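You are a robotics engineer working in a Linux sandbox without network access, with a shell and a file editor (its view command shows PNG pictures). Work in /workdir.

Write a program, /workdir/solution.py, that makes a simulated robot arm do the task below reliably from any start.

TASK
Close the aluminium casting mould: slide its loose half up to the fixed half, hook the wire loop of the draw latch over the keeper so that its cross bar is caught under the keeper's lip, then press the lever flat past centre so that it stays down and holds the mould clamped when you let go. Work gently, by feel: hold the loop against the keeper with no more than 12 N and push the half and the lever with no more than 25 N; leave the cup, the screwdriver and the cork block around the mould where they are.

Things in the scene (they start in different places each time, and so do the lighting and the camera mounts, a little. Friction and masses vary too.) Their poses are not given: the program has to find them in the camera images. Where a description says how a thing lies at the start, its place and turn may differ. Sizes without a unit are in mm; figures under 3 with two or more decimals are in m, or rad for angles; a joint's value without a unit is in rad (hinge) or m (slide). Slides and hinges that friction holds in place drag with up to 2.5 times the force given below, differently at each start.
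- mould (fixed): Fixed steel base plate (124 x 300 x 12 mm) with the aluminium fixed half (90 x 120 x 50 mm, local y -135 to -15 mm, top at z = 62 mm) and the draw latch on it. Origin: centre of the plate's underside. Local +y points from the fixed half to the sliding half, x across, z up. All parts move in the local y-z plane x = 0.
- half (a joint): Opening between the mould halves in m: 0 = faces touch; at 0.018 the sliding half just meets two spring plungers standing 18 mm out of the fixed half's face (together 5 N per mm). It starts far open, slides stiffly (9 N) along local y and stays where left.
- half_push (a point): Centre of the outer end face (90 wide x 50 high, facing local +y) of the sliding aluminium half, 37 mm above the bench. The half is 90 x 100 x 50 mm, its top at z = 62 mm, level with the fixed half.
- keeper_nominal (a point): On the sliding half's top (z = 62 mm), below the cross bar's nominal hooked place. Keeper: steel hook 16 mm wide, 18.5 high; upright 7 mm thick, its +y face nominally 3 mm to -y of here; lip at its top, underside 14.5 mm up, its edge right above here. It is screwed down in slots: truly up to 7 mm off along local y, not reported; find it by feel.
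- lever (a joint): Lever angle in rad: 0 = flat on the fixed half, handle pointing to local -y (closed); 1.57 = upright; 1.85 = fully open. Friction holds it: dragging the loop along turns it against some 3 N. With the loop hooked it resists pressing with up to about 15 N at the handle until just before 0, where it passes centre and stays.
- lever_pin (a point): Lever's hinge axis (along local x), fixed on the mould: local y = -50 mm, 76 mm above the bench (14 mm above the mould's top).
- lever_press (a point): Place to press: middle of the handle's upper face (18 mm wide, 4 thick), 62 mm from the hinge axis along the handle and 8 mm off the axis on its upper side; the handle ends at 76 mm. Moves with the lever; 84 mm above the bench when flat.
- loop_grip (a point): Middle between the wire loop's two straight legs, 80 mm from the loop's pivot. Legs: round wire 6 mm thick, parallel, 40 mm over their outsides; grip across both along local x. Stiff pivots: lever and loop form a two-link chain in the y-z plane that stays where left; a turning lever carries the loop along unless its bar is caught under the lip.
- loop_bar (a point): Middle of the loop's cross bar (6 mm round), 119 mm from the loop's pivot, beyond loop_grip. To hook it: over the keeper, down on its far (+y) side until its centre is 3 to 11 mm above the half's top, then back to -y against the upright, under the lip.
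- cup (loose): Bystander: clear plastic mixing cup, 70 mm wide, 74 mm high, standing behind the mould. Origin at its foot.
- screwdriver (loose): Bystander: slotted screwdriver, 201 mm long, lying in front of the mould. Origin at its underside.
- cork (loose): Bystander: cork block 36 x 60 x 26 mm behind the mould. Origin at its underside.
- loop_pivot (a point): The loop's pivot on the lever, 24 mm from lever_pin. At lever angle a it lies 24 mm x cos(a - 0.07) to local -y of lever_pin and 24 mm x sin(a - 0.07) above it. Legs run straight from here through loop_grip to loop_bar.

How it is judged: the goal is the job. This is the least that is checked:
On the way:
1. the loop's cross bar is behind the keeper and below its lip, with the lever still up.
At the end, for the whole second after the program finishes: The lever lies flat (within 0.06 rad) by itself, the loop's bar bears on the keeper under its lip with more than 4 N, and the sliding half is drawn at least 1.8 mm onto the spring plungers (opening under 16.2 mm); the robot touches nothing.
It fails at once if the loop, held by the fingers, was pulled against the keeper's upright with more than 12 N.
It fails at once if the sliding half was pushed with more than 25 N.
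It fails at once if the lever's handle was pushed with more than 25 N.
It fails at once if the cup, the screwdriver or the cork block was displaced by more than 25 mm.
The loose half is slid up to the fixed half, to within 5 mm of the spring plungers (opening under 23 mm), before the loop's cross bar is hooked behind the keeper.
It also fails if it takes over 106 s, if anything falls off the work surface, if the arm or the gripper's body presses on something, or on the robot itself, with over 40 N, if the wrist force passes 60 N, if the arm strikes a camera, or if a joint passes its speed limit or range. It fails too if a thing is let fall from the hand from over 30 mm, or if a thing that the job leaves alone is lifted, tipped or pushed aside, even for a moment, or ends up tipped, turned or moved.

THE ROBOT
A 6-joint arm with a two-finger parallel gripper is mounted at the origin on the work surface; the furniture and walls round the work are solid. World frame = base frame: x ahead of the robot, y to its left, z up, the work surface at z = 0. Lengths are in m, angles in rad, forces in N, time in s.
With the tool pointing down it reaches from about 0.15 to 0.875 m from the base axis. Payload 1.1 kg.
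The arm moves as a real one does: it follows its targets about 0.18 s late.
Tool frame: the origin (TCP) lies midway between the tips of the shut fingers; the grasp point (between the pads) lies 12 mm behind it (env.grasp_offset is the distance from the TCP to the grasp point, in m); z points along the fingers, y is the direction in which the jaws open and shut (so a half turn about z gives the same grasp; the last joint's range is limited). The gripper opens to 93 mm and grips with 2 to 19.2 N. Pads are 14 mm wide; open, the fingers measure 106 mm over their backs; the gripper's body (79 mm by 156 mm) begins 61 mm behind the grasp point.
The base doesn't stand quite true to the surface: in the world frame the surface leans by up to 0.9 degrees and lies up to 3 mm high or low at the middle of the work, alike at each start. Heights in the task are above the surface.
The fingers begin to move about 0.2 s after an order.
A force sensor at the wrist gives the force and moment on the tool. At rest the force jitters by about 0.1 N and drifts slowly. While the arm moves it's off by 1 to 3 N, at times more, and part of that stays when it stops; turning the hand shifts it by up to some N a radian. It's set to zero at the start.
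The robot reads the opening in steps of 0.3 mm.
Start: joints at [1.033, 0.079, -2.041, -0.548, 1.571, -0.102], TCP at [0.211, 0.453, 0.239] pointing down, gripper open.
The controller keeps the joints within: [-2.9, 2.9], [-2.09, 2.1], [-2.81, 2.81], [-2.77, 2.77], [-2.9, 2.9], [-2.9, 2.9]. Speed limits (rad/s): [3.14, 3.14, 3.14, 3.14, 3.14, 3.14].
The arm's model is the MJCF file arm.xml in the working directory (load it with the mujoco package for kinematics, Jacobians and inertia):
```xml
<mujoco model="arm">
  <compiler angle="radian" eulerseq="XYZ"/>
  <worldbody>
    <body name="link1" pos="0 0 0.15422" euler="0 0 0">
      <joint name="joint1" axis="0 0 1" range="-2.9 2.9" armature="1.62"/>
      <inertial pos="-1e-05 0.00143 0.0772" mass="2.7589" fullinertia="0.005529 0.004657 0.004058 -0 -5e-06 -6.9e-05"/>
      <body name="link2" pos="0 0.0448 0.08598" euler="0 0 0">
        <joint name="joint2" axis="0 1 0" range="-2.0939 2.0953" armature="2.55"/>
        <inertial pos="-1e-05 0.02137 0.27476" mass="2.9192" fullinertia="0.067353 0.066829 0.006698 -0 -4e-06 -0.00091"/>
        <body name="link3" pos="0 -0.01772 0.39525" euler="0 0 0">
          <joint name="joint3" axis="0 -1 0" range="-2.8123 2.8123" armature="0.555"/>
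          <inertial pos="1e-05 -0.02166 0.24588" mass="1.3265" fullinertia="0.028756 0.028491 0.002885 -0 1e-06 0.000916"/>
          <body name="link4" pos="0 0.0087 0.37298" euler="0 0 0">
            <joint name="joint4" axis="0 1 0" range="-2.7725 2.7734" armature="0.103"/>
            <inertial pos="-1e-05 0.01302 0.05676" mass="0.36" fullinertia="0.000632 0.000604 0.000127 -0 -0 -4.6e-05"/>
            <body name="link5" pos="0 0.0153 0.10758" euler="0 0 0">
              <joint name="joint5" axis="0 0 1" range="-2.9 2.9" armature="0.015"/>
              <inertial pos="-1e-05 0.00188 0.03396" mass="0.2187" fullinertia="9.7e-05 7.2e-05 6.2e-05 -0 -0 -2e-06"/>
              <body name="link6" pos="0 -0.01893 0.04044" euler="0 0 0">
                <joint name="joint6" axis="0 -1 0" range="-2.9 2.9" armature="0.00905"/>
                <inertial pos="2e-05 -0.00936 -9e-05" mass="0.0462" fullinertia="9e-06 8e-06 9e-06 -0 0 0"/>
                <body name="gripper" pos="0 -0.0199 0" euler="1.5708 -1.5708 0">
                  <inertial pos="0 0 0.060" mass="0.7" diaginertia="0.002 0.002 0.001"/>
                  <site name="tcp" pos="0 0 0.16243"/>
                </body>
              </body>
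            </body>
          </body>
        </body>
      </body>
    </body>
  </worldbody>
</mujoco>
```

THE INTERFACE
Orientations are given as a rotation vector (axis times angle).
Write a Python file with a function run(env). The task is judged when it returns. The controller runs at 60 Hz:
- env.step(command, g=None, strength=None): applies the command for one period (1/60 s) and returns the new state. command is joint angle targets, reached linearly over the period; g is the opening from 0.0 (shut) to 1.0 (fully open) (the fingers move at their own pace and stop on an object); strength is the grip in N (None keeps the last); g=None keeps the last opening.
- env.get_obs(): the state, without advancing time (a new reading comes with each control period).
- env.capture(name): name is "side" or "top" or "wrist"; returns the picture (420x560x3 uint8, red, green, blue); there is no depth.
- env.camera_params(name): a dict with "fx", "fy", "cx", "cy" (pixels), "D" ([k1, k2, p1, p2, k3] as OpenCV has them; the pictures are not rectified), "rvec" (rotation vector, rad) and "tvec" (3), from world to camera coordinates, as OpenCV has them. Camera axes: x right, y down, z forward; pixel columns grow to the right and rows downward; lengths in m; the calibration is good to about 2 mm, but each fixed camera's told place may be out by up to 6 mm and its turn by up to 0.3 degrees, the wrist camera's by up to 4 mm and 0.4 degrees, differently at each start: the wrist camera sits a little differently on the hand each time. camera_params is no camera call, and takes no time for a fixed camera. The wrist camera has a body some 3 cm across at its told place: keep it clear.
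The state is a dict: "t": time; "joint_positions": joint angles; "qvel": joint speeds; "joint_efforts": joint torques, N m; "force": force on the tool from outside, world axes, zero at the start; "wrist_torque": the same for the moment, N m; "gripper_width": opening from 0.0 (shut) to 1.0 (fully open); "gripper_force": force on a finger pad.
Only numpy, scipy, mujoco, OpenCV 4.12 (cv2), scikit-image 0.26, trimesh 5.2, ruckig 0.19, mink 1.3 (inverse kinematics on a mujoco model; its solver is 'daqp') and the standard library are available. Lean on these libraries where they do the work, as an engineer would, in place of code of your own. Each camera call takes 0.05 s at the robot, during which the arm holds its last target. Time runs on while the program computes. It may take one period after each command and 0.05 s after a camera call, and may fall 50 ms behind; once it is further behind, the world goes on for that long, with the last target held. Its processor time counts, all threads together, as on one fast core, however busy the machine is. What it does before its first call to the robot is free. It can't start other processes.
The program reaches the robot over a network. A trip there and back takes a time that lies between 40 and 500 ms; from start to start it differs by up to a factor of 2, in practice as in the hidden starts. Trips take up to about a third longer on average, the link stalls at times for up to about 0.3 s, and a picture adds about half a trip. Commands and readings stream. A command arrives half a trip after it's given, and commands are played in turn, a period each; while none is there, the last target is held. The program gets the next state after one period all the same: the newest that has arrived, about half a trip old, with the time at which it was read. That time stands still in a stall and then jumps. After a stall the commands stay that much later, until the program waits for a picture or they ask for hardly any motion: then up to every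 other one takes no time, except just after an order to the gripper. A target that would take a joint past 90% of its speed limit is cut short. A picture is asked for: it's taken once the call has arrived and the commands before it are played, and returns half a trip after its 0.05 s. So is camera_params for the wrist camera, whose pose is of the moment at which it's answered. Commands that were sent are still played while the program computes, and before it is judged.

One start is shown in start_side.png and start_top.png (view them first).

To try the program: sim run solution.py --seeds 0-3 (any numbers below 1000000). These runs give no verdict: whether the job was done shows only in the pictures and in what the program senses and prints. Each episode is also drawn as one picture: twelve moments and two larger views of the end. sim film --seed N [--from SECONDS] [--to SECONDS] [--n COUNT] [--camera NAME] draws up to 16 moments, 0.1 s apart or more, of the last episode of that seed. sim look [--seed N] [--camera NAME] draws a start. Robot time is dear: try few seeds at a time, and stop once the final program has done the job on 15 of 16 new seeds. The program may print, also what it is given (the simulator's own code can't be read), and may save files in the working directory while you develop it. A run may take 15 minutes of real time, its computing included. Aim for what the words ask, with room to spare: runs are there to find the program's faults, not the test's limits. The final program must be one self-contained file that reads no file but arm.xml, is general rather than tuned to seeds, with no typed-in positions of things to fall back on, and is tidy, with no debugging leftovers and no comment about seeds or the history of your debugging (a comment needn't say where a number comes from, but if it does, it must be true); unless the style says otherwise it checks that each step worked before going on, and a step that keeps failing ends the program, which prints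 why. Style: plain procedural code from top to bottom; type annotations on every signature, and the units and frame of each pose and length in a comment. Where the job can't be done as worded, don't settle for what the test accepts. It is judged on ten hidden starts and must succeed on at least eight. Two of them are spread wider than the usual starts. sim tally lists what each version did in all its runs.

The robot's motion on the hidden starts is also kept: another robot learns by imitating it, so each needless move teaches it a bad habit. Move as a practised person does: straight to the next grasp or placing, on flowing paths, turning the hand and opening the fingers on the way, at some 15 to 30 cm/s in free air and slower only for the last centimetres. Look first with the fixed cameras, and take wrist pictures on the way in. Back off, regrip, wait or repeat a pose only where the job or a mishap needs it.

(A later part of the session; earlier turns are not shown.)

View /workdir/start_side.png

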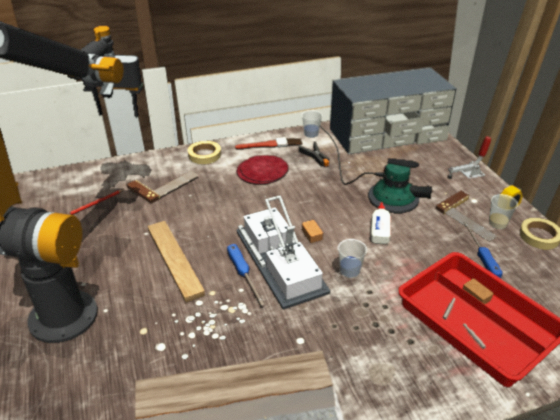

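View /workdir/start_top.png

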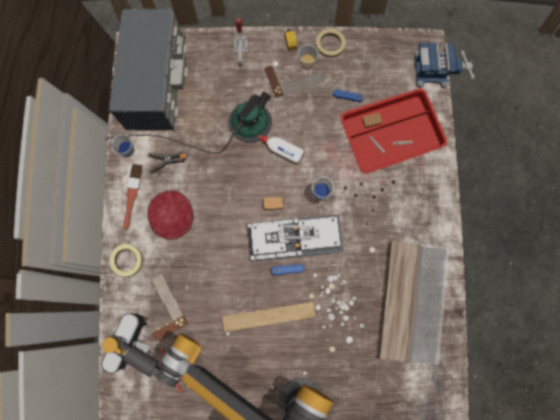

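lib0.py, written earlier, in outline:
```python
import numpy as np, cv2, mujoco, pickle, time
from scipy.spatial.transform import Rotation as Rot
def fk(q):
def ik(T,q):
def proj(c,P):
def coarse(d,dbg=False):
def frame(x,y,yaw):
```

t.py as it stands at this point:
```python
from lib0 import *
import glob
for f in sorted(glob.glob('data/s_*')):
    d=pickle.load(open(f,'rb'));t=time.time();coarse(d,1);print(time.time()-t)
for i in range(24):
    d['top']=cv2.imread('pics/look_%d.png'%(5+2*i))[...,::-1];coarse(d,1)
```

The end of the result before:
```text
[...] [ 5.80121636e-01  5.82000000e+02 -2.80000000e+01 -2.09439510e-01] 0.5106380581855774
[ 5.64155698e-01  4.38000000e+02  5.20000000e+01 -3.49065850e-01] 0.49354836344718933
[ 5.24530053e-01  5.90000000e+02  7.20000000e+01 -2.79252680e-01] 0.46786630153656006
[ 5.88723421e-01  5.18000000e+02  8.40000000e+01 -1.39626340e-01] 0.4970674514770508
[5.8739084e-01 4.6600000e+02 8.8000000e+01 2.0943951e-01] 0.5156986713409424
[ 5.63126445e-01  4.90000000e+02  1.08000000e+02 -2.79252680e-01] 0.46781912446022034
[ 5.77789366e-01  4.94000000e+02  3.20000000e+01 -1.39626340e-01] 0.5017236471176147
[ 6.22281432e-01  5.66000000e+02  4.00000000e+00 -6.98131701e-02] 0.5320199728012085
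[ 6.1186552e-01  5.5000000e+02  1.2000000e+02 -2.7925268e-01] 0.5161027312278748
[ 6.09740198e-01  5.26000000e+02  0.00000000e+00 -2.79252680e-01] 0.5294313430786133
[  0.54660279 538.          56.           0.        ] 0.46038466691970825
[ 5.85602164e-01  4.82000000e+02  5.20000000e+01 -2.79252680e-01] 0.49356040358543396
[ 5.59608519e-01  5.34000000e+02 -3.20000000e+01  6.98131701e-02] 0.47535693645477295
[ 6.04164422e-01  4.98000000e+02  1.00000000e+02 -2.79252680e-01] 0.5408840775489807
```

```bash
cd /workdir; cat > ex1.py <<'E'
exec(open('lib0.py').read())
def run(env):
    d={};log=[]
    for n in ['side','top']:
        d[n]=env.capture(n); d[n+'_p']=env.camera_params(n)
    F=frame(*coarse(d,1));q=env.get_obs()['joint_positions'].copy();d['F']=F;d['w']=[]
    for a in [(-70,200,150,25),(0,170,110,20),(0,110,220,10),(0,0,205,-20),(-90,0,200,0)]:
        q1=ik(tool(F,*a),q);n=90;print(q1)
        for i in range(n+40):
            s=min(1,(i+1)/n);s=s**3*(10-15*s+6*s*s);c=q+(q1-q)*s;o=env.step(c,1.0);log.append((c,o))
        q=q1;im=env.capture('wrist');o=env.get_obs();d['w'].append((im,env.camera_params('wrist'),o))
    d['log']=log
    pickle.dump(d,open('data/e1.pkl','wb'))
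E
sim run ex1.py --seeds 1; python -c "
import pickle,cv2,numpy as np
d=pickle.load(open('data/e1.pkl','rb'));I=[w[0][...,::-1] for w in d['w']]
cv2.imwrite('z.png',cv2.resize(np.vstack([np.hstack(I[:2]),np.hstack(I[3:5])]),None,fx=1.8,fy=1.8,interpolation=2))
cv2.imwrite('z2.png',cv2.resize(I[2],None,fx=3,fy=3,interpolation=2))"
```

View /workdir/z.png

View /workdir/z2.png

```text
seed 1: ran (17.04 s, 0.07 s of it while the program computed)
  peaks (forces smoothed over 0.04 s; joint_speed as a share of its limit): {'wrist_N': 0.41, 'joint_speed': 0.4}
  printed:
    [5.60840666e-01 4.98000000e+02 9.20000000e+01 2.79252680e-01] 0.47828209400177
    [ 0.67409448  0.21905156 -2.15139553 -0.62217086  1.1700536  -1.13982244]
    [ 0.5447586   0.40315171 -2.06078456 -0.79792766  1.23445384 -1.28911824]
    [ 0.36796685  0.13984018 -2.03250807 -0.58593476  1.39695642 -1.48072526]
    [-0.04891845  0.16736968 -2.02951542 -0.50931489  1.900507   -1.91841879]
    [ 0.03904253 -0.0637001  -2.31057782 -0.67608496  1.5707972  -1.81101014]
seed 1 drawn, picture: /workdir/pics/film_5_1.png
1 run
```

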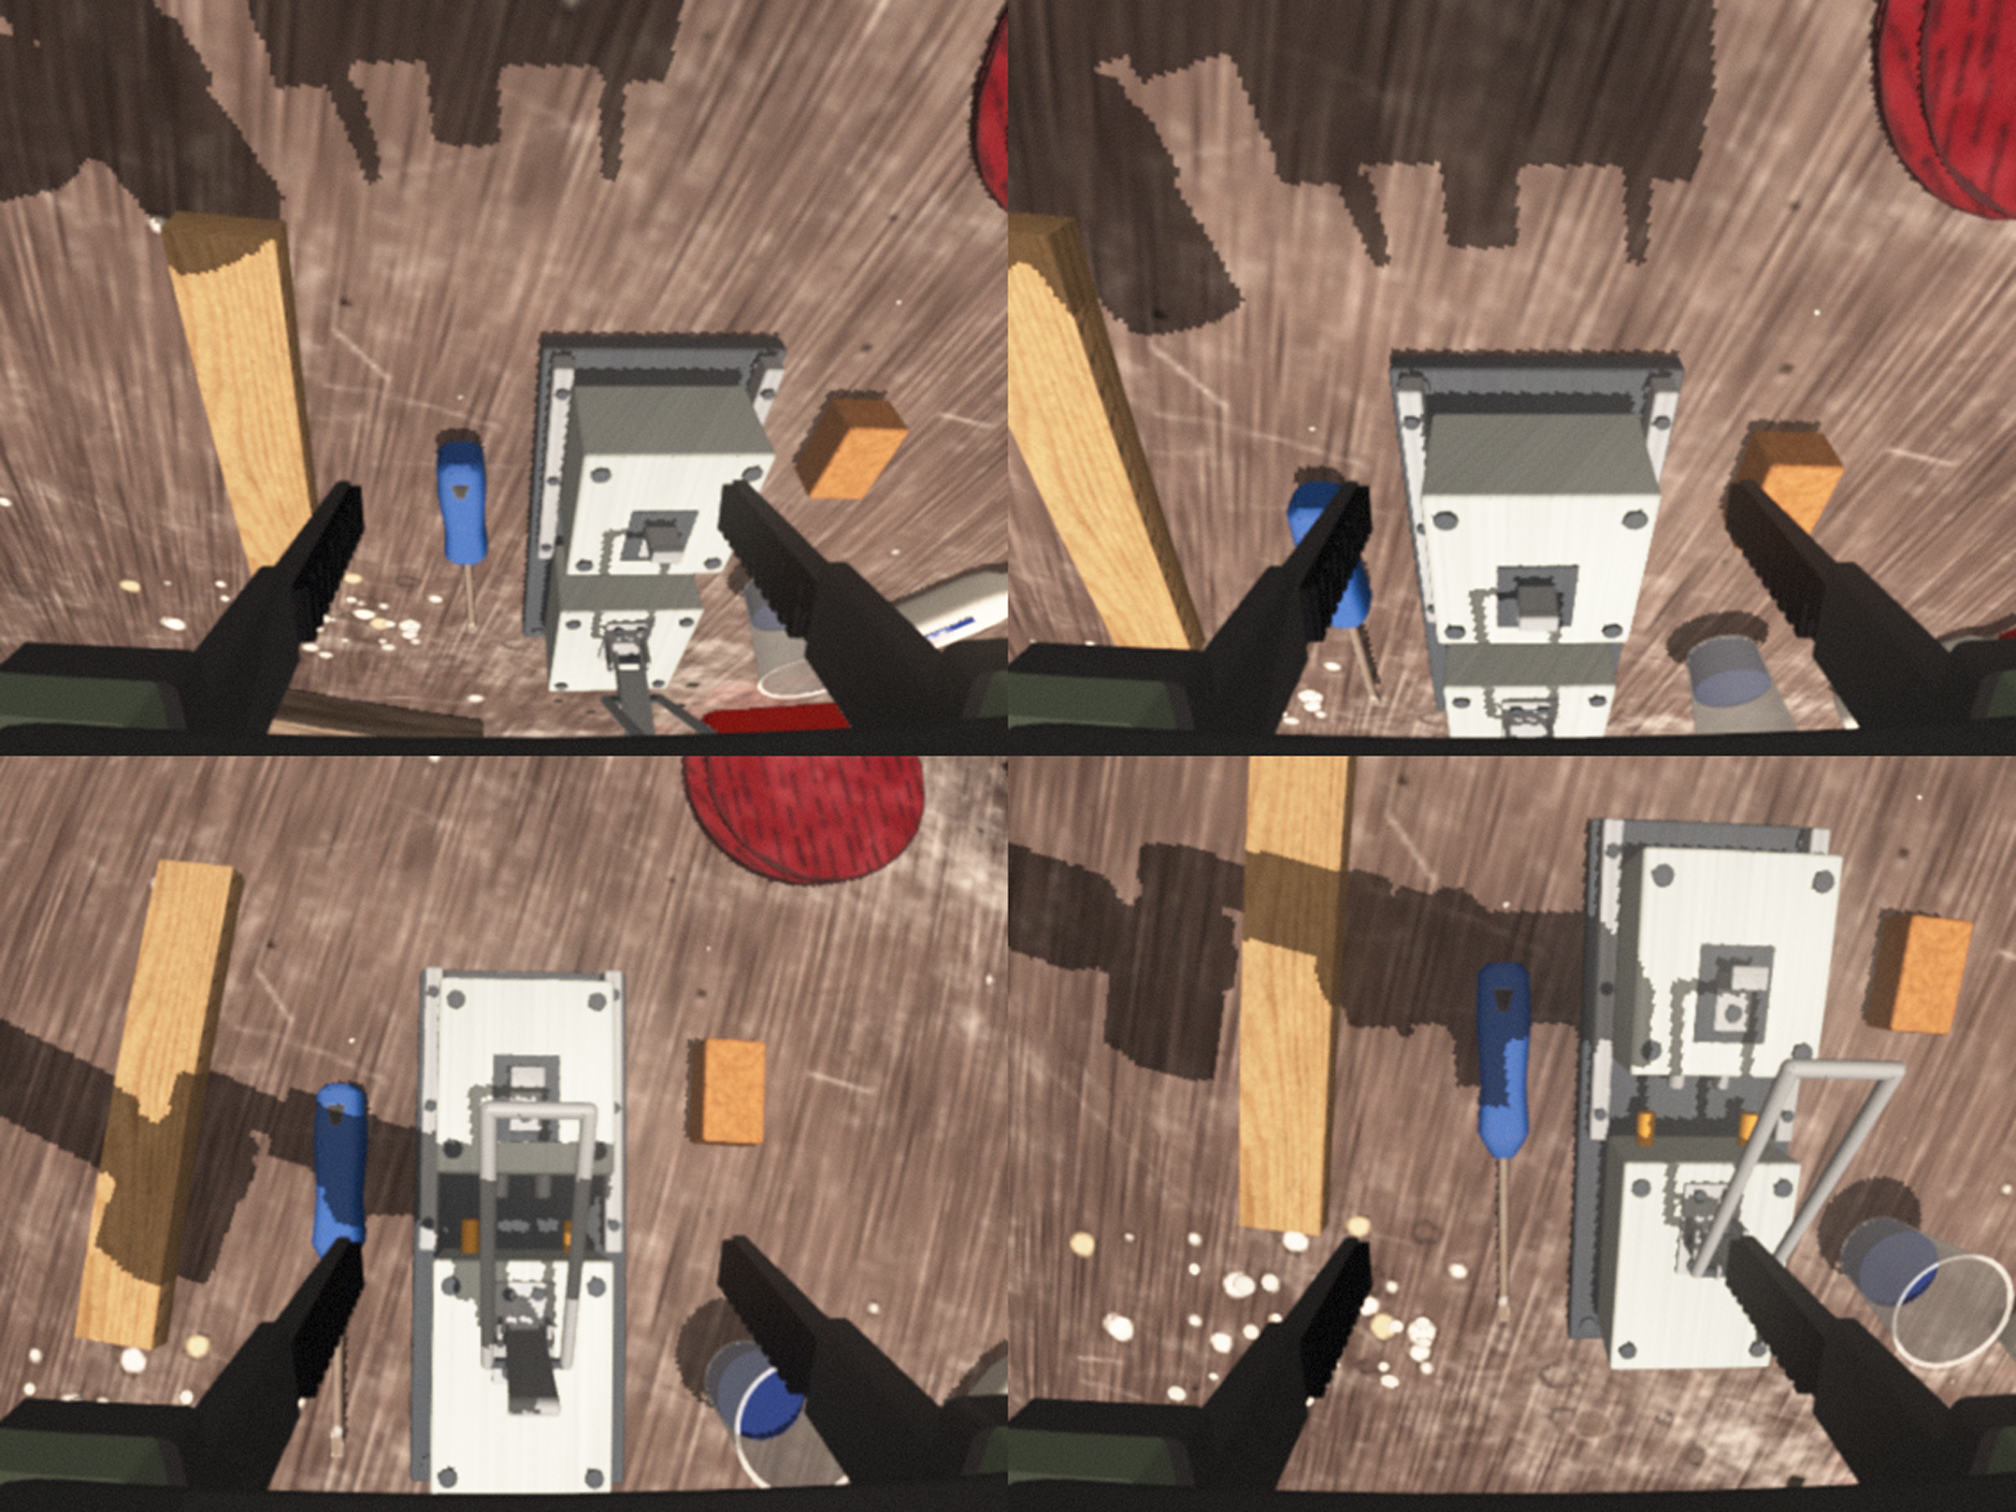

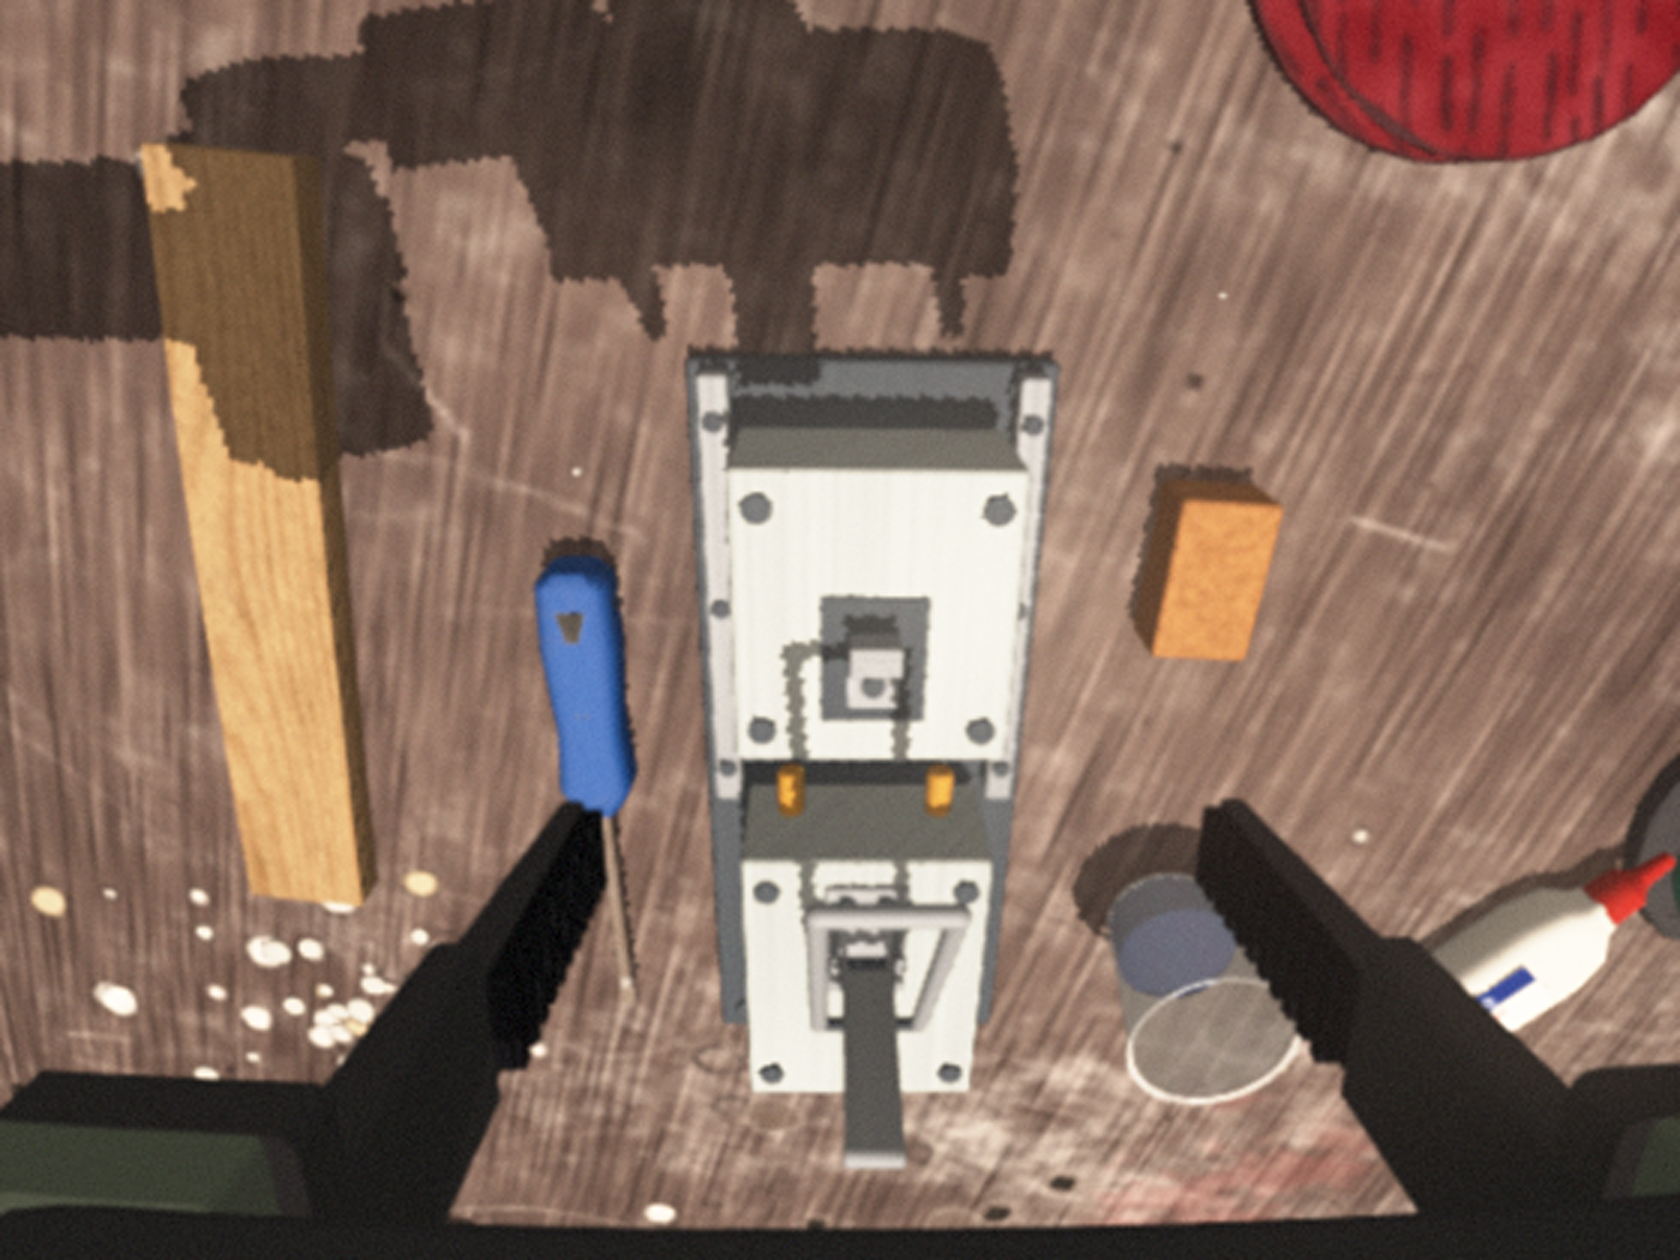

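```bash
cd /workdir; cat > t.py <<'E'
from lib0 import *
import matplotlib; matplotlib.use('Agg'); import matplotlib.pyplot as plt
E
python t.py; cat > plot.py <<'E'
import numpy as np,cv2
COL=[(0,0,220),(0,150,0),(220,0,0),(0,160,200),(180,0,180),(0,0,0),(150,150,0)]
def plot(panels,fn='z.png',W=1800,H=260):
    out=[]
    for t,Y,name in panels:
        Y=np.asarray(Y).reshape(len(t),-1);t=np.asarray(t);im=np.full((H,W,3),255,np.uint8);lo,hi=np.nanmin(Y),np.nanmax(Y);hi+=1e-9
        fx=lambda x:(60+(x-t.min())/(np.ptp(t))*(W-70));fy=lambda y:H-20-(y-lo)/(hi-lo)*(H-35)
        def ticks(a,b,n):
            s=10**np.floor(np.log10((b-a)/n));s*=[k for k in(1,2,5,10) if (b-a)/(s*k)<=n][0];return np.arange(np.ceil(a/s),b/s+1e-9)*s
        for v in ticks(lo,hi,10):cv2.line(im,(60,int(fy(v))),(W,int(fy(v))),(225,)*3);cv2.putText(im,'%g'%round(v,6),(2,int(fy(v))+4),0,.42,(0,0,0))
        for v in ticks(t.min(),t.max(),30):cv2.line(im,(int(fx(v)),0),(int(fx(v)),H-20),(225,)*3);cv2.putText(im,'%g'%round(v,6),(int(fx(v))-8,H-5),0,.42,(0,0,0))
        for k in range(Y.shape[1]):cv2.polylines(im,[np.c_[fx(t),fy(Y[:,k])].astype(np.int32)],False,COL[k%7],1,16)
        cv2.putText(im,name,(70,14),0,.5,(0,0,0));out.append(im)
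    cv2.imwrite(fn,np.vstack(out))
E
cat > t.py <<'E'
from lib0 import *
from plot import plot
np.set_printoptions(precision=4,suppress=True)
d=pickle.load(open('data/e1.pkl','rb'));L=d['log']
t=np.array([o['t'] for c,o in L]);C=np.array([c for c,o in L]);Q=np.array([o['joint_positions'] for c,o in L]);F=np.array([o['force'] for c,o in L])
PC=np.array([fk(c)[:3,3] for c in C]);P=np.array([fk(c)[:3,3] for c in Q])
plot([(t,np.c_[PC,P],'pos'),(t,np.clip(P-PC,-3,3),'err'),(t,np.clip(Q-C,-.005,.005),'qerr'),(t,F,'F'),(t,[o['wrist_torque'] for c,o in L],'T'),(t[1:],np.clip(np.diff(t),0,.1),'dt')])
for im,c,o in d['w']:
    T=fk(o['joint_positions']);Rc=cv2.Rodrigues(c['rvec'])[0];pc=-Rc.T@c['tvec']*1000
    print(T[:3,:3].T@(pc-T[:3,3]),cv2.Rodrigues(T[:3,:3].T@Rc.T)[0].ravel(),o['t'],o['gripper_width'])
E
python t.py
```

View /workdir/z.png

View /workdir/pics/film_5_1.png

```text
[  70.7399  -12.2614 -143.1258] [-0.215  -0.2159  1.56  ] 3.5667 0.9988079896907216
[  70.7409  -12.2594 -143.124 ] [-0.215  -0.2159  1.56  ] 6.4833 0.9988079896907216
[  70.7225  -12.2632 -143.1712] [-0.215  -0.2158  1.56  ] 9.3833 0.9988079896907216
[  70.7075  -12.2687 -143.1502] [-0.215  -0.2159  1.5601] 12.3333 0.9988079896907216
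[  70.7575  -12.2765 -143.146 ] [-0.215  -0.2159  1.56  ] 15.2583 0.9988079896907216
Traceback (most recent call last):
  File "/workdir/t.py", line 2, in <module>
    import matplotlib; matplotlib.use('Agg'); import matplotlib.pyplot as plt
    ^^^^^^^^^^^^^^^^^
ModuleNotFoundError: No module named 'matplotlib'
```

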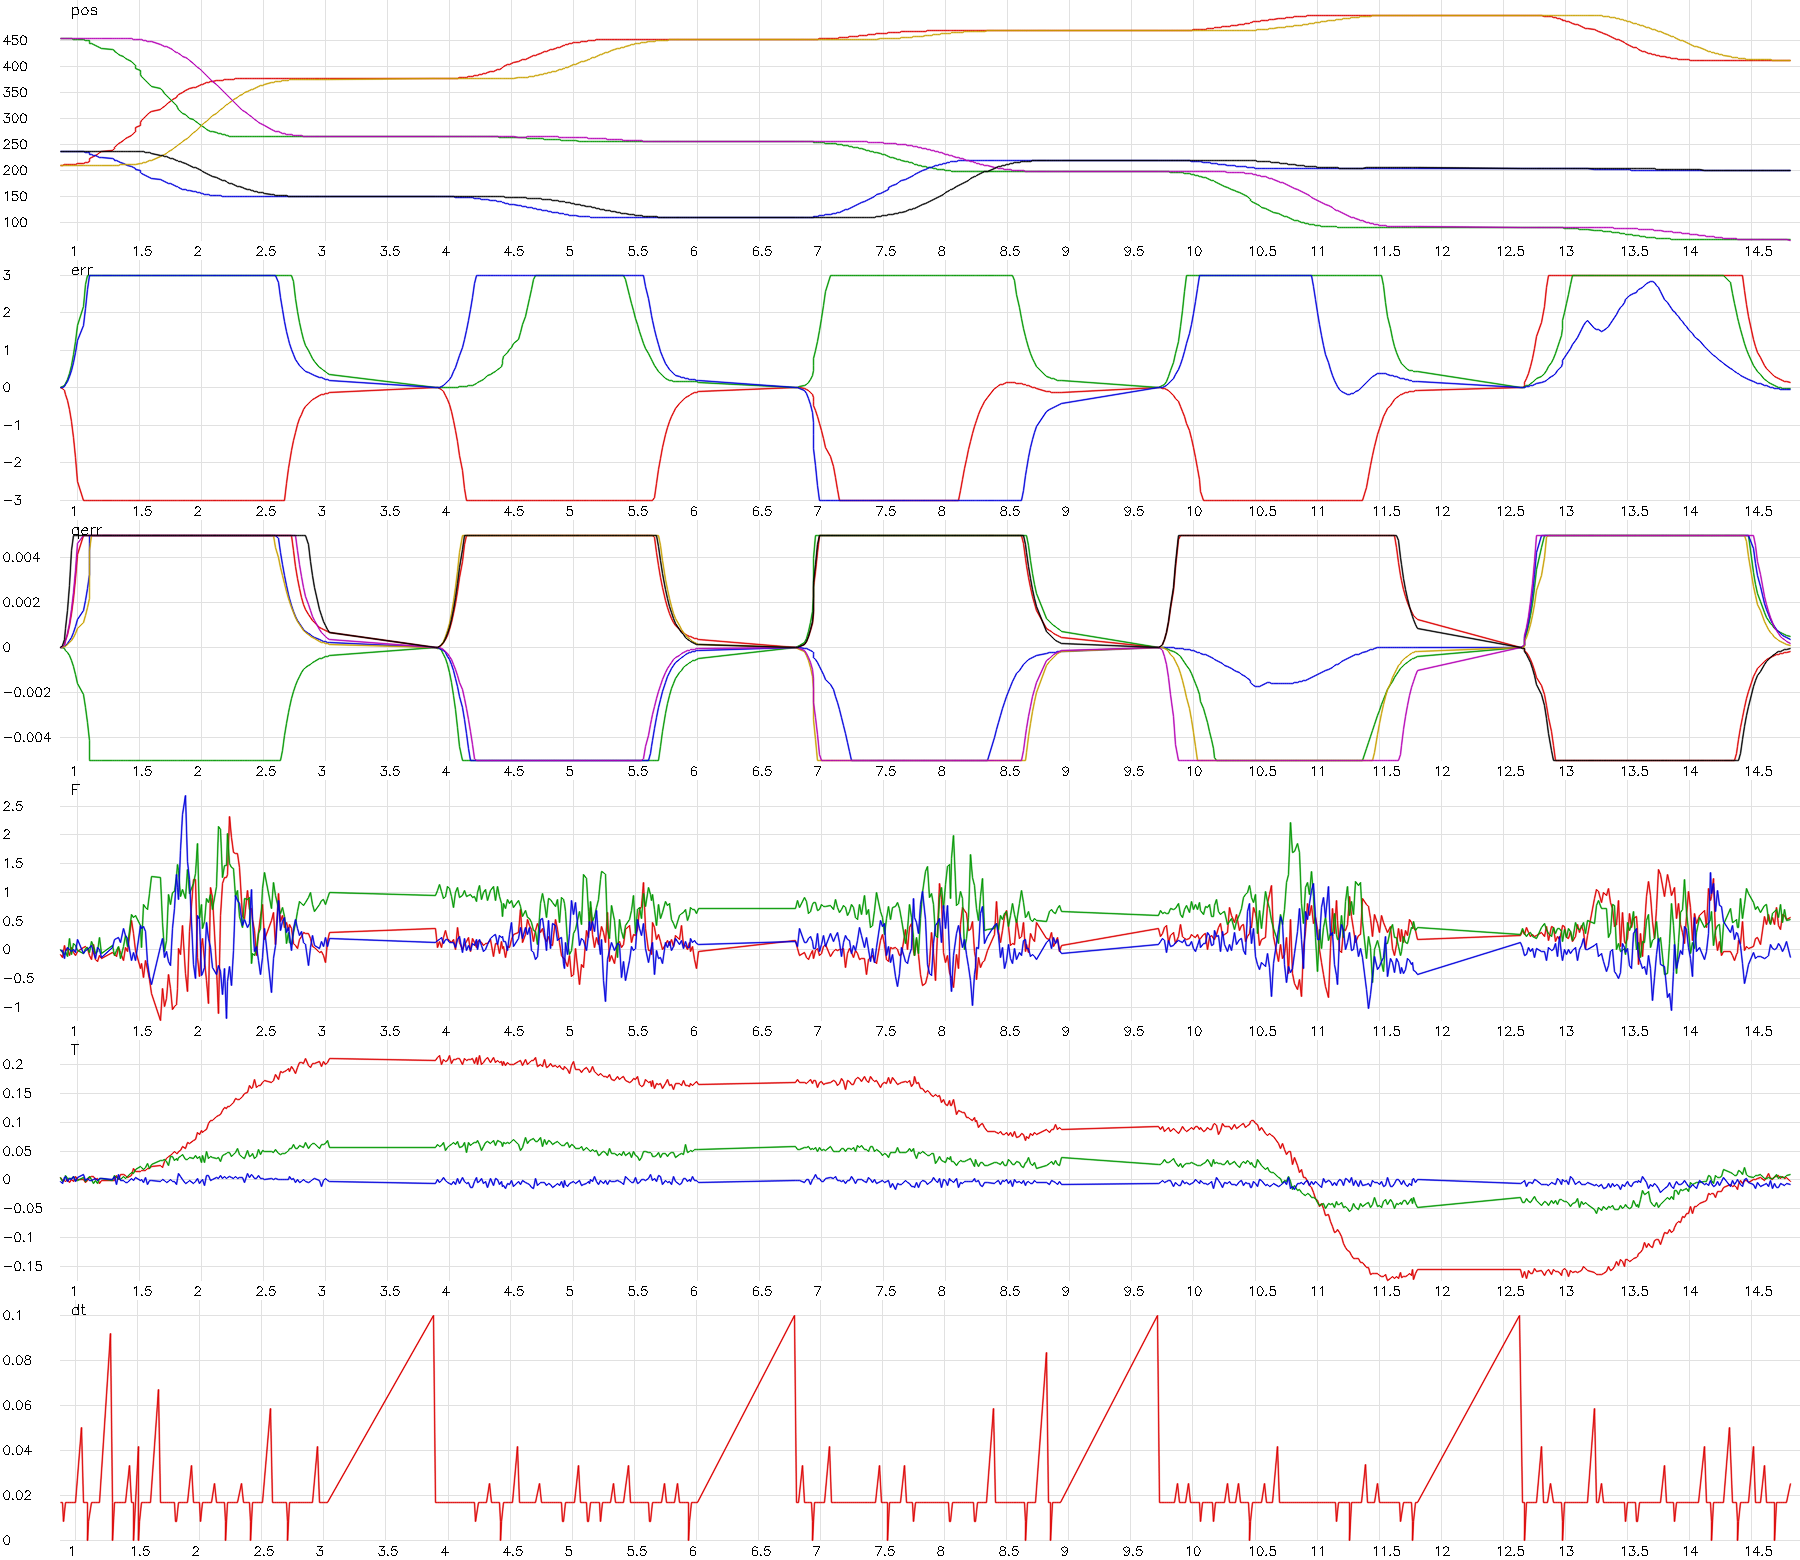

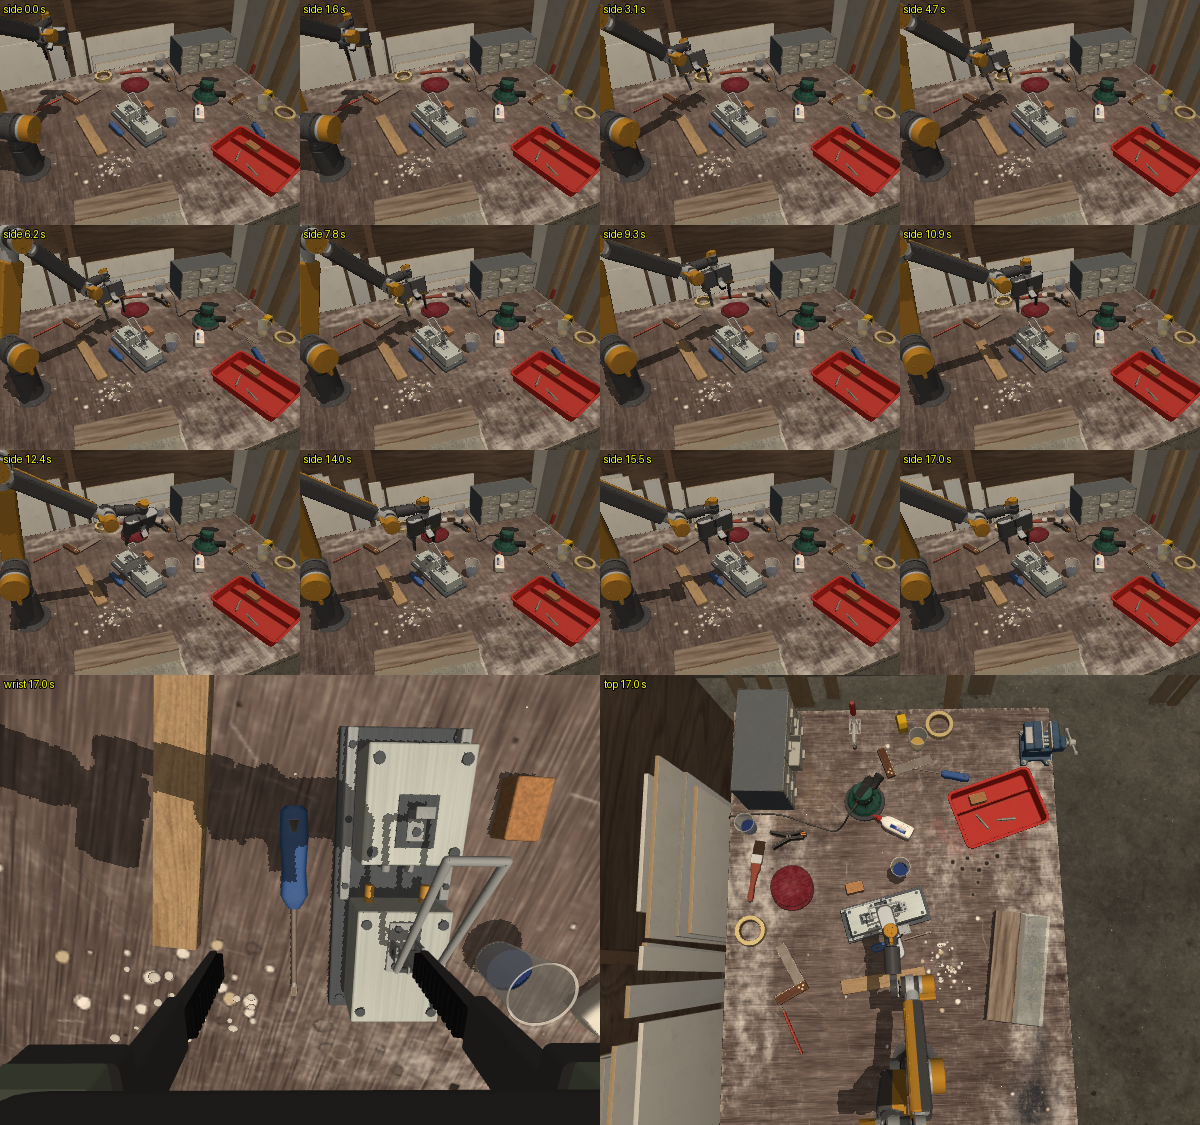

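```bash
cd /workdir; cat > ba.py <<'E'
from lib0 import *
from scipy.optimize import least_squares
from scipy.ndimage import map_coordinates, gaussian_filter1d
np.set_printoptions(precision=3,suppress=True,linewidth=150)
d=pickle.load(open('data/e1.pkl','rb'))
def se3(v):
    T=np.eye(4);T[:3,:3]=cv2.Rodrigues(np.array(v[3:6],float))[0];T[:3,3]=v[:3];return T
def P(c,T,X):
    X=X@T[:3,:3].T+T[:3,3];x=X[...,:2]/X[...,2:];x=x*(1+c['D'][0]*(x**2).sum(-1,keepdims=True));return x*[c['fx'],c['fy']]+[c['cx'],c['cy']]
def TT(p,c): return se3(p[6:12])@se3(np.r_[c['tvec']*1000,c['rvec']])@d['F']@se3(p[:6])
def bolts(p):
    return np.array([[s*p[13],y,62+p[18]] for y in(p[14],p[15],p[16]+p[12],p[17]+p[12]) for s in(-1,1)])
N=np.nan
obs=[np.array([[561,686],[658,684],[573,624],[686,622],[585,565],[712,563],[600,474],[752,473]])/1.8,
(np.array([[N,N],[N,N],[1461,702],[1597,701],[1456,631],[1612,630],[1445,520],[1635,519]])-[1008,0])/1.8,
np.array([[771,1073],[950,1073],[766,892],[965,892],[761,730],[980,731],[756,508],[999,510]])/3,
(np.array([[447,1478],[595,1478],[450,1286],[596,1287],[452,1148],[N,N],[456,999],[597,1001]])-[0,756])/1.8,
(np.array([[1627,1350],[N,N],[1641,1187],[1783,1188],[1651,1050],[N,N],[1663,876],[1823,881]])-[1008,756])/1.8]
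obs=[o-.5 for o in obs]
G=[w[0].astype(float).mean(2) for w in d['w']]
for o,g in zip(obs,G):
    for k in range(8):
        if np.isnan(o[k,0]):continue
        u,v=np.round(o[k]).astype(int);r=8;w=g[v-r:v+r+1,u-r:u+r+1];w=cv2.resize(w,None,fx=8,fy=8,interpolation=2)
        n,l,st,ce=cv2.connectedComponentsWithStats((w<(w[68,68]+np.percentile(w,80))/2).astype(np.uint8));c=(ce[l[68,68]]+.5)/8-.5-r+[u,v]
        o[k]=c if np.linalg.norm(c-o[k])<.8 else N
p=np.r_[np.zeros(12),45,35,-125,-25,-5,75,.5];E=[[] for _ in G]
def edges(p):
    o=p[12];out=[]
    for y0,y1 in((-135,-15),(o-15,o+85)):
        for s in(-1,1):
            out+=[(s*45,y,62,s,0,0) for y in np.linspace(y0+5,y1-5,10)]
            out+=[(x,y1 if s>0 else y0,62,0,s,0) for x in np.linspace(-40,40,10)]
    return np.array(out)
def res(p):
    r=[p[6:9]/10,p[9:12]/.02]
    for o,w,e in zip(obs,d['w'],E):
        T=TT(p,w[1]);r.append(np.nan_to_num(P(w[1],T,bolts(p))-o).ravel()*2)
        if len(e):r.append(((P(w[1],T,edges(p)[:,:3])-e[0])*e[1]).sum(1))
    if not len(E[0]):r.append(p[13:]-[35,-125,-25,-5,75,.5])
    return np.concatenate(r)
for it in range(4):
    s=least_squares(res,p,loss='cauchy' if it else 'linear',f_scale=.3,x_scale='jac');p=s.x;print(p[:3],np.degrees(p[3:6]),p[6:9],np.degrees(p[9:12]),p[12:],np.median(abs(s.fun)))
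    for i,w in enumerate(d['w']):
        T=TT(p,w[1]);e=edges(p);u=P(w[1],T,e[:,:3]);t=P(w[1],T,e[:,:3]+np.cross(e[:,3:],[0,0,1]))-u;n=t[:,::-1]*[1,-1];n/=np.linalg.norm(n,axis=1)[:,None]
        n*=np.sign((n*(P(w[1],T,e[:,:3]+e[:,3:])-u)).sum(1))[:,None]
        k=np.arange(-4,4,.05);S=u[:,None]+k[:,None]*n[:,None];v=gaussian_filter1d(map_coordinates(G[i],[S[...,1],S[...,0]],order=3),10,order=1,mode='nearest');E[i]=(u+k[v.argmin(1)][:,None]*n,n)
for o,w in zip(obs,d['w']):print((P(w[1],TT(p,w[1]),bolts(p))-o).ravel())
def tri(name,L):
    s=least_squares(lambda X:np.concatenate([P(d['w'][i][1],TT(p,d['w'][i][1]),X)-(np.array(u)-[[0,0],[1008,0],[0,0],[0,756],[1008,756]][i])/(3 if i==2 else 1.8)+.5 for i,u in L]),[0,0,100.]);print(name,s.x,s.fun)
tri('barL',[(2,(816,917)),(3,(488,1109)),(4,(1790,1068))]);tri('barR',[(2,(960,917)),(3,(590,1111)),(4,(1897,1071))])
tri('pivL',[(2,(820,1025)),(3,(487,1363)),(4,(1698,1271))])
tri('levertip',[(2,(875,1160)),(3,(535,1408))])
tri('keepertop',[(2,(877,662)),(3,(528,1078)),(4,(1750,978)),(1,(1537,622))])
tri('patch+y',[(2,(822,597)),(3,(494,1055)),(4,(1703,944)),(1,(1497,566))])
tri('patch-y',[(2,(923,719)),(4,(1766,1043)),(3,(558,1142))])
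pickle.dump(p,open('data/p.pkl','wb'))
I=[cv2.resize(np.clip((np.mean([w[0] for w in d['w']],0)[255:375,a:a+90,::-1]/255.)**.5*255,0,255),None,fx=9,fy=9,interpolation=2) for a in(130,385)]
cv2.imwrite('z.png',np.hstack(I))
E
python ba.py
```

View /workdir/z.png

```text
[-3.289 -1.384  1.964] [ 0.438  0.715 -0.545] [-0.018  2.488 -0.486] [ 0.025 -0.262  0.127] [  42.792   35.963 -122.287  -27.713   -3.173   73.173    0.5  ] 0.10982984537016632
[-3.716 -2.652  0.879] [ 0.52   0.811 -0.602] [-0.018  0.844 -0.283] [-0.09  -0.204  0.094] [  42.818   36.001 -121.489  -27.389   -2.484   73.534    2.153] 0.26030713255066035
[-3.532 -2.074  1.097] [ 0.357  0.861 -0.578] [-0.023  2.059  0.34 ] [ 0.027 -0.22   0.139] [  42.758   36.092 -121.976  -27.741   -2.701   73.372    1.941] 0.26554112417132014
[-3.549 -2.012  1.158] [ 0.321  0.87  -0.576] [-0.023  2.249  0.436] [ 0.05  -0.217  0.144] [  42.739   36.099 -122.033  -27.788   -2.721   73.364    1.919] 0.26935319963865534
[   nan    nan    nan    nan -0.052  0.06   0.216  0.092  0.068  0.125  0.438  0.086  0.213  0.167    nan    nan]
[   nan    nan    nan    nan  0.054 -0.279  0.118 -0.209  0.109 -0.118  0.322 -0.204  0.074 -0.08   0.329 -0.099]
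[ 0.107  0.117  0.189 -0.016  0.085 -0.017    nan    nan  0.029  0.107  0.343 -0.02   0.183  0.1    0.337  0.088]
[ 0.032  0.    -0.015 -0.321    nan    nan -0.036 -0.068    nan    nan    nan    nan -0.152 -0.2   -0.064 -0.069]
[-0.104  0.638    nan    nan -0.112  0.445 -0.118  0.542    nan    nan    nan    nan  0.004  0.574  0.034  0.798]
barL [-17.43   48.304 162.482] [ 0.201 -0.157 -0.064 -0.451 -0.104  0.489]
barR [ 16.976  48.178 162.799] [ 0.468  0.161  0.033 -0.563 -0.425  0.374]
pivL [-16.811 -53.706 101.356] [-0.095 -0.093  0.488 -0.726 -0.431  0.867]
levertip [  0.011 -54.325 152.883] [ 0.281  0.006 -0.197  0.   ]
keepertop [-0.148 73.827 80.365] [-0.052  0.114 -0.421 -0.786 -0.554  0.56   0.897  0.015]
patch+y [-16.488  87.995  63.79 ] [ 0.166 -0.228 -0.285 -0.504 -0.487  0.44   0.53   0.175]
patch-y [16.826 44.628 64.718] [ 0.374  0.379 -0.851  0.419  0.543 -0.838]
[ WARN:0@2.672] global loadsave.cpp:1063 imwrite_ Unsupported depth image for selected encoder is fallbacked to CV_8U.
```

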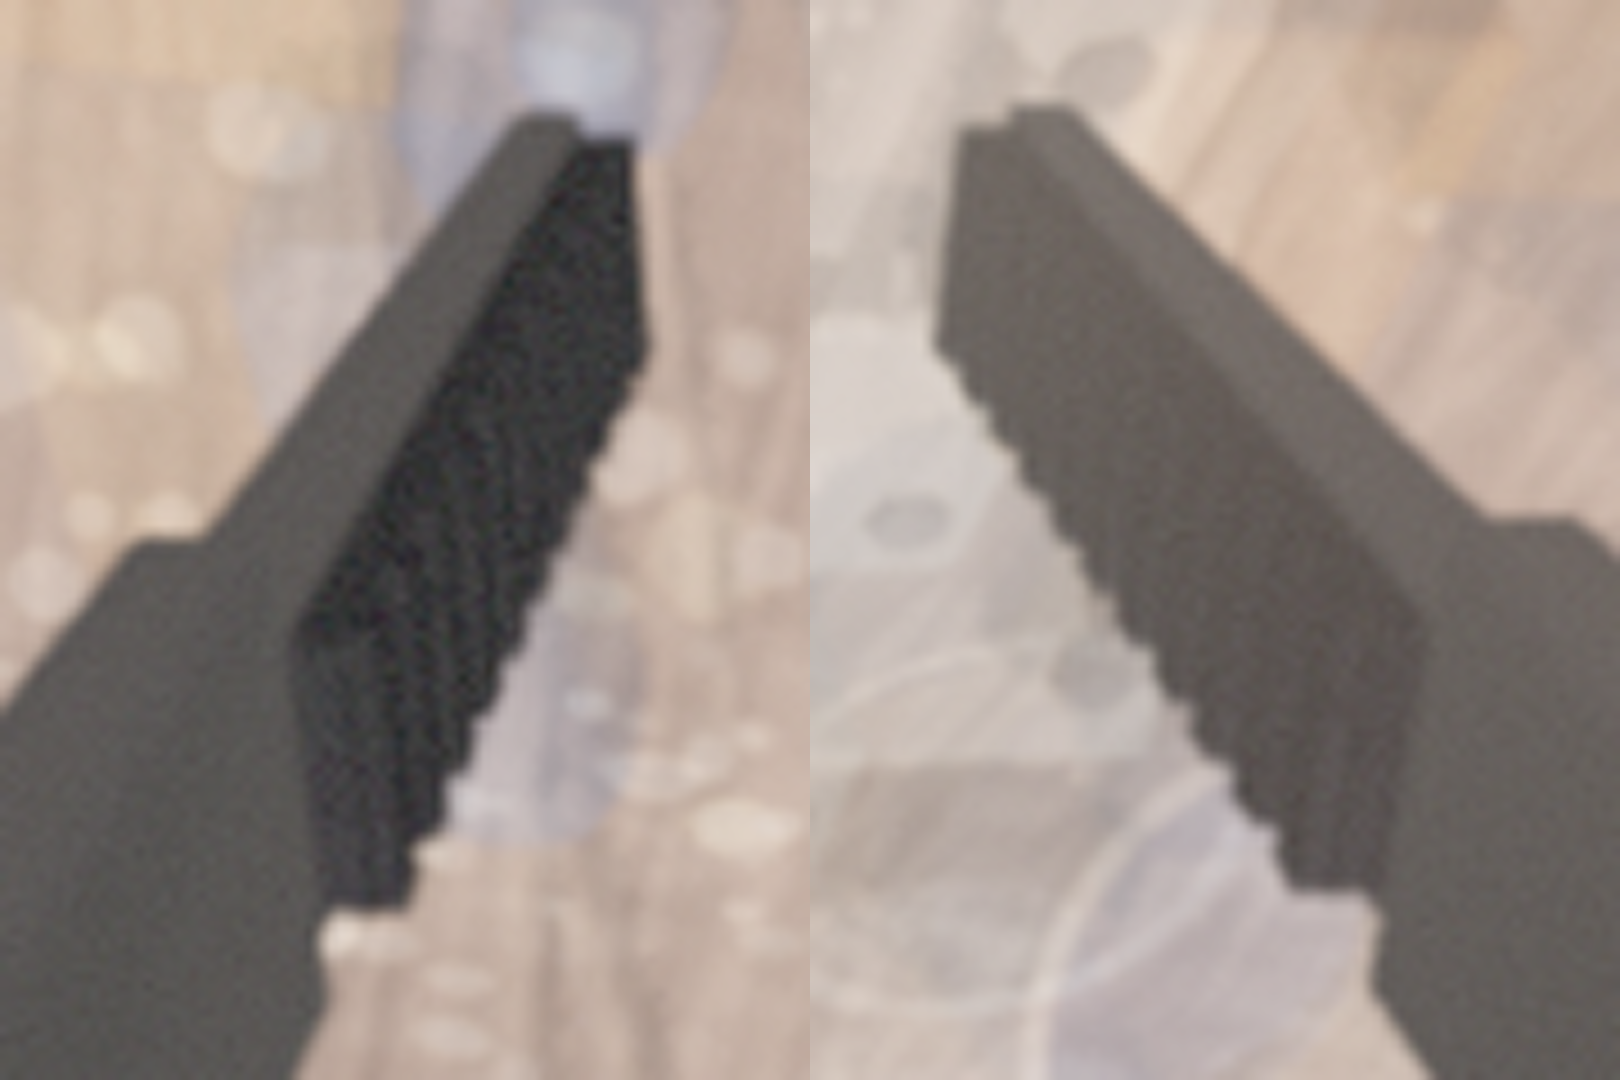

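```bash
cd /workdir; cat > ba2.py <<'E'
src=open('ba.py').read();exec(src[:src.index("for o,w in zip(obs,d['w']):print")])
p0=p.copy()
def make(mode):
  def res(z):
    p=z[:19];r=[p[6:9]/10,p[9:12]/.02]
    r.append(z[20:24]/(np.array([.02,5,5,.02]) if 'i' in mode else 1e-6));r.append(z[24:54]/(np.tile([1,1,1,.004,.004,.004],5) if 'v' in mode else 1e-6));r.append(z[54:60]/(.01 if 'j' in mode else 1e-6))
    for i,(o,w,e) in enumerate(zip(obs,d['w'],E)):
        c=dict(w[1]);c['fx']=c['fy']=c['fx']*(1+z[20]);c['cx']+=z[21];c['cy']+=z[22];c['D']=c['D']+z[23]
        q=w[2]['joint_positions'];C=se3(np.r_[c['tvec']*1000,c['rvec']])@fk(q)@np.linalg.inv(fk(q+z[54:60]))
        T=se3(z[24+6*i:30+6*i])@se3(p[6:12])@C@d['F']@se3(p[:6]);r.append(np.nan_to_num(P(c,T,bolts(p))-o).ravel()*2)
        r.append(((P(c,T,edges(p)[:,:3])-e[0])*e[1]).sum(1)+z[19])
    return np.concatenate(r)
  return res
for mode in ['','i','j','ij','v','iv']:
    s=least_squares(make(mode),np.r_[p0,np.zeros(41)],loss='cauchy',f_scale=.4,x_scale='jac');z=s.x;print('--',mode,s.cost,np.median(abs(s.fun)));print(z[:3],np.degrees(z[3:6]),z[6:9],np.degrees(z[9:12]),z[12:19],z[19:24],np.degrees(z[54:]))
    if 'v' in mode:print(z[24:54].reshape(5,6)*[1,1,1,57,57,57])
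E
python ba2.py
```

```text
[-3.289 -1.384  1.964] [ 0.438  0.715 -0.545] [-0.018  2.488 -0.486] [ 0.025 -0.262  0.127] [  42.792   35.963 -122.287  -27.713   -3.173   73.173    0.5  ] 0.10982984537016632
[-3.716 -2.652  0.879] [ 0.52   0.811 -0.602] [-0.018  0.844 -0.283] [-0.09  -0.204  0.094] [  42.818   36.001 -121.489  -27.389   -2.484   73.534    2.153] 0.26030713255066035
[-3.532 -2.074  1.097] [ 0.357  0.861 -0.578] [-0.023  2.059  0.34 ] [ 0.027 -0.22   0.139] [  42.758   36.092 -121.976  -27.741   -2.701   73.372    1.941] 0.26554112417132014
[-3.549 -2.012  1.158] [ 0.321  0.87  -0.576] [-0.023  2.249  0.436] [ 0.05  -0.217  0.144] [  42.739   36.099 -122.033  -27.788   -2.721   73.364    1.919] 0.26935319963865534
--  39.12006661282738 0.21075917478925527
[-3.493 -2.594  1.048] [ 0.368  0.747 -0.593] [-0.02   0.904 -0.539] [-0.049 -0.228  0.115] [  42.508   35.984 -121.66   -27.749   -2.704   73.22     1.946] [-0.221  0.    -0.     0.     0.   ] [-0. -0.  0. -0. -0. -0.]
-- i 38.597683677593565 0.2050307936024116
[-3.365 -2.185  1.107] [ 0.273  0.724 -0.582] [-0.013  1.188 -0.347] [ 0.267 -0.229  0.094] [  42.395   35.999 -121.953  -27.78    -2.612   73.241    1.889] [-0.215  0.001 -0.148  2.06  -0.001] [ 0. -0.  0. -0. -0. -0.]
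-- j 35.87771998655776 0.2004349248737863
[-2.394 -3.355  1.5  ] [ 0.132  0.697 -0.764] [-0.006  2.674 -0.639] [-0.062  0.064  0.077] [  43.103   36.085 -121.886  -27.495   -2.837   73.328    1.819] [-0.067 -0.    -0.     0.    -0.   ] [ 0.    -0.016  0.21  -0.082 -0.193 -0.013]
-- ij 35.59400392391058 0.1993443152790427
[-1.451 -3.859  1.793] [ 0.017  0.661 -0.734] [ 0.013  2.785 -1.592] [0.056 0.333 0.128] [  43.165   36.139 -122.026  -27.483   -2.817   73.344    1.831] [-0.019 -0.001 -1.435  0.392 -0.006] [-0.    -0.027  0.314 -0.069 -0.172 -0.013]
-- v 33.907281865162616 0.18000901451367052
[-4.249 -4.235  3.361] [ 0.12   1.134 -0.664] [-0.007  2.877  7.442] [0.155 0.006 0.253] [  45.377   36.637 -122.828  -27.022   -3.509   73.791    1.807] [ 0.633 -0.     0.     0.    -0.   ] [ 0. -0.  0. -0. -0. -0.]
[[ 0.111 -0.014  0.205 -0.017  0.039 -0.017]
 [-0.206  0.328 -0.312 -0.092 -0.021  0.024]
 [ 0.01  -0.202  0.11   0.057 -0.053  0.1  ]
 [-0.077  0.08   0.08   0.011 -0.014  0.002]
 [ 0.14  -1.928 -0.15   0.016  0.14  -0.093]]
-- iv 33.32296020606069 0.16357767457644778
[-4.712 -5.468  4.526] [ 0.117  0.855 -0.84 ] [0.005 0.394 5.693] [ 0.244  0.067 -0.06 ] [  45.847   36.813 -123.169  -26.871   -3.507   73.933    1.787] [ 0.817 -0.013 -0.225  2.759 -0.001] [-0. -0.  0. -0. -0.  0.]
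[[ 0.252 -0.045  0.077 -0.01   0.09  -0.016]
 [-0.216  0.338 -0.963 -0.042 -0.045  0.022]
 [-0.11  -1.204  0.218  0.019 -0.053  0.02 ]
 [ 0.006  0.035  0.024  0.065  0.003 -0.001]
 [ 1.845 -2.422 -0.114 -0.009  0.034 -0.028]]
```

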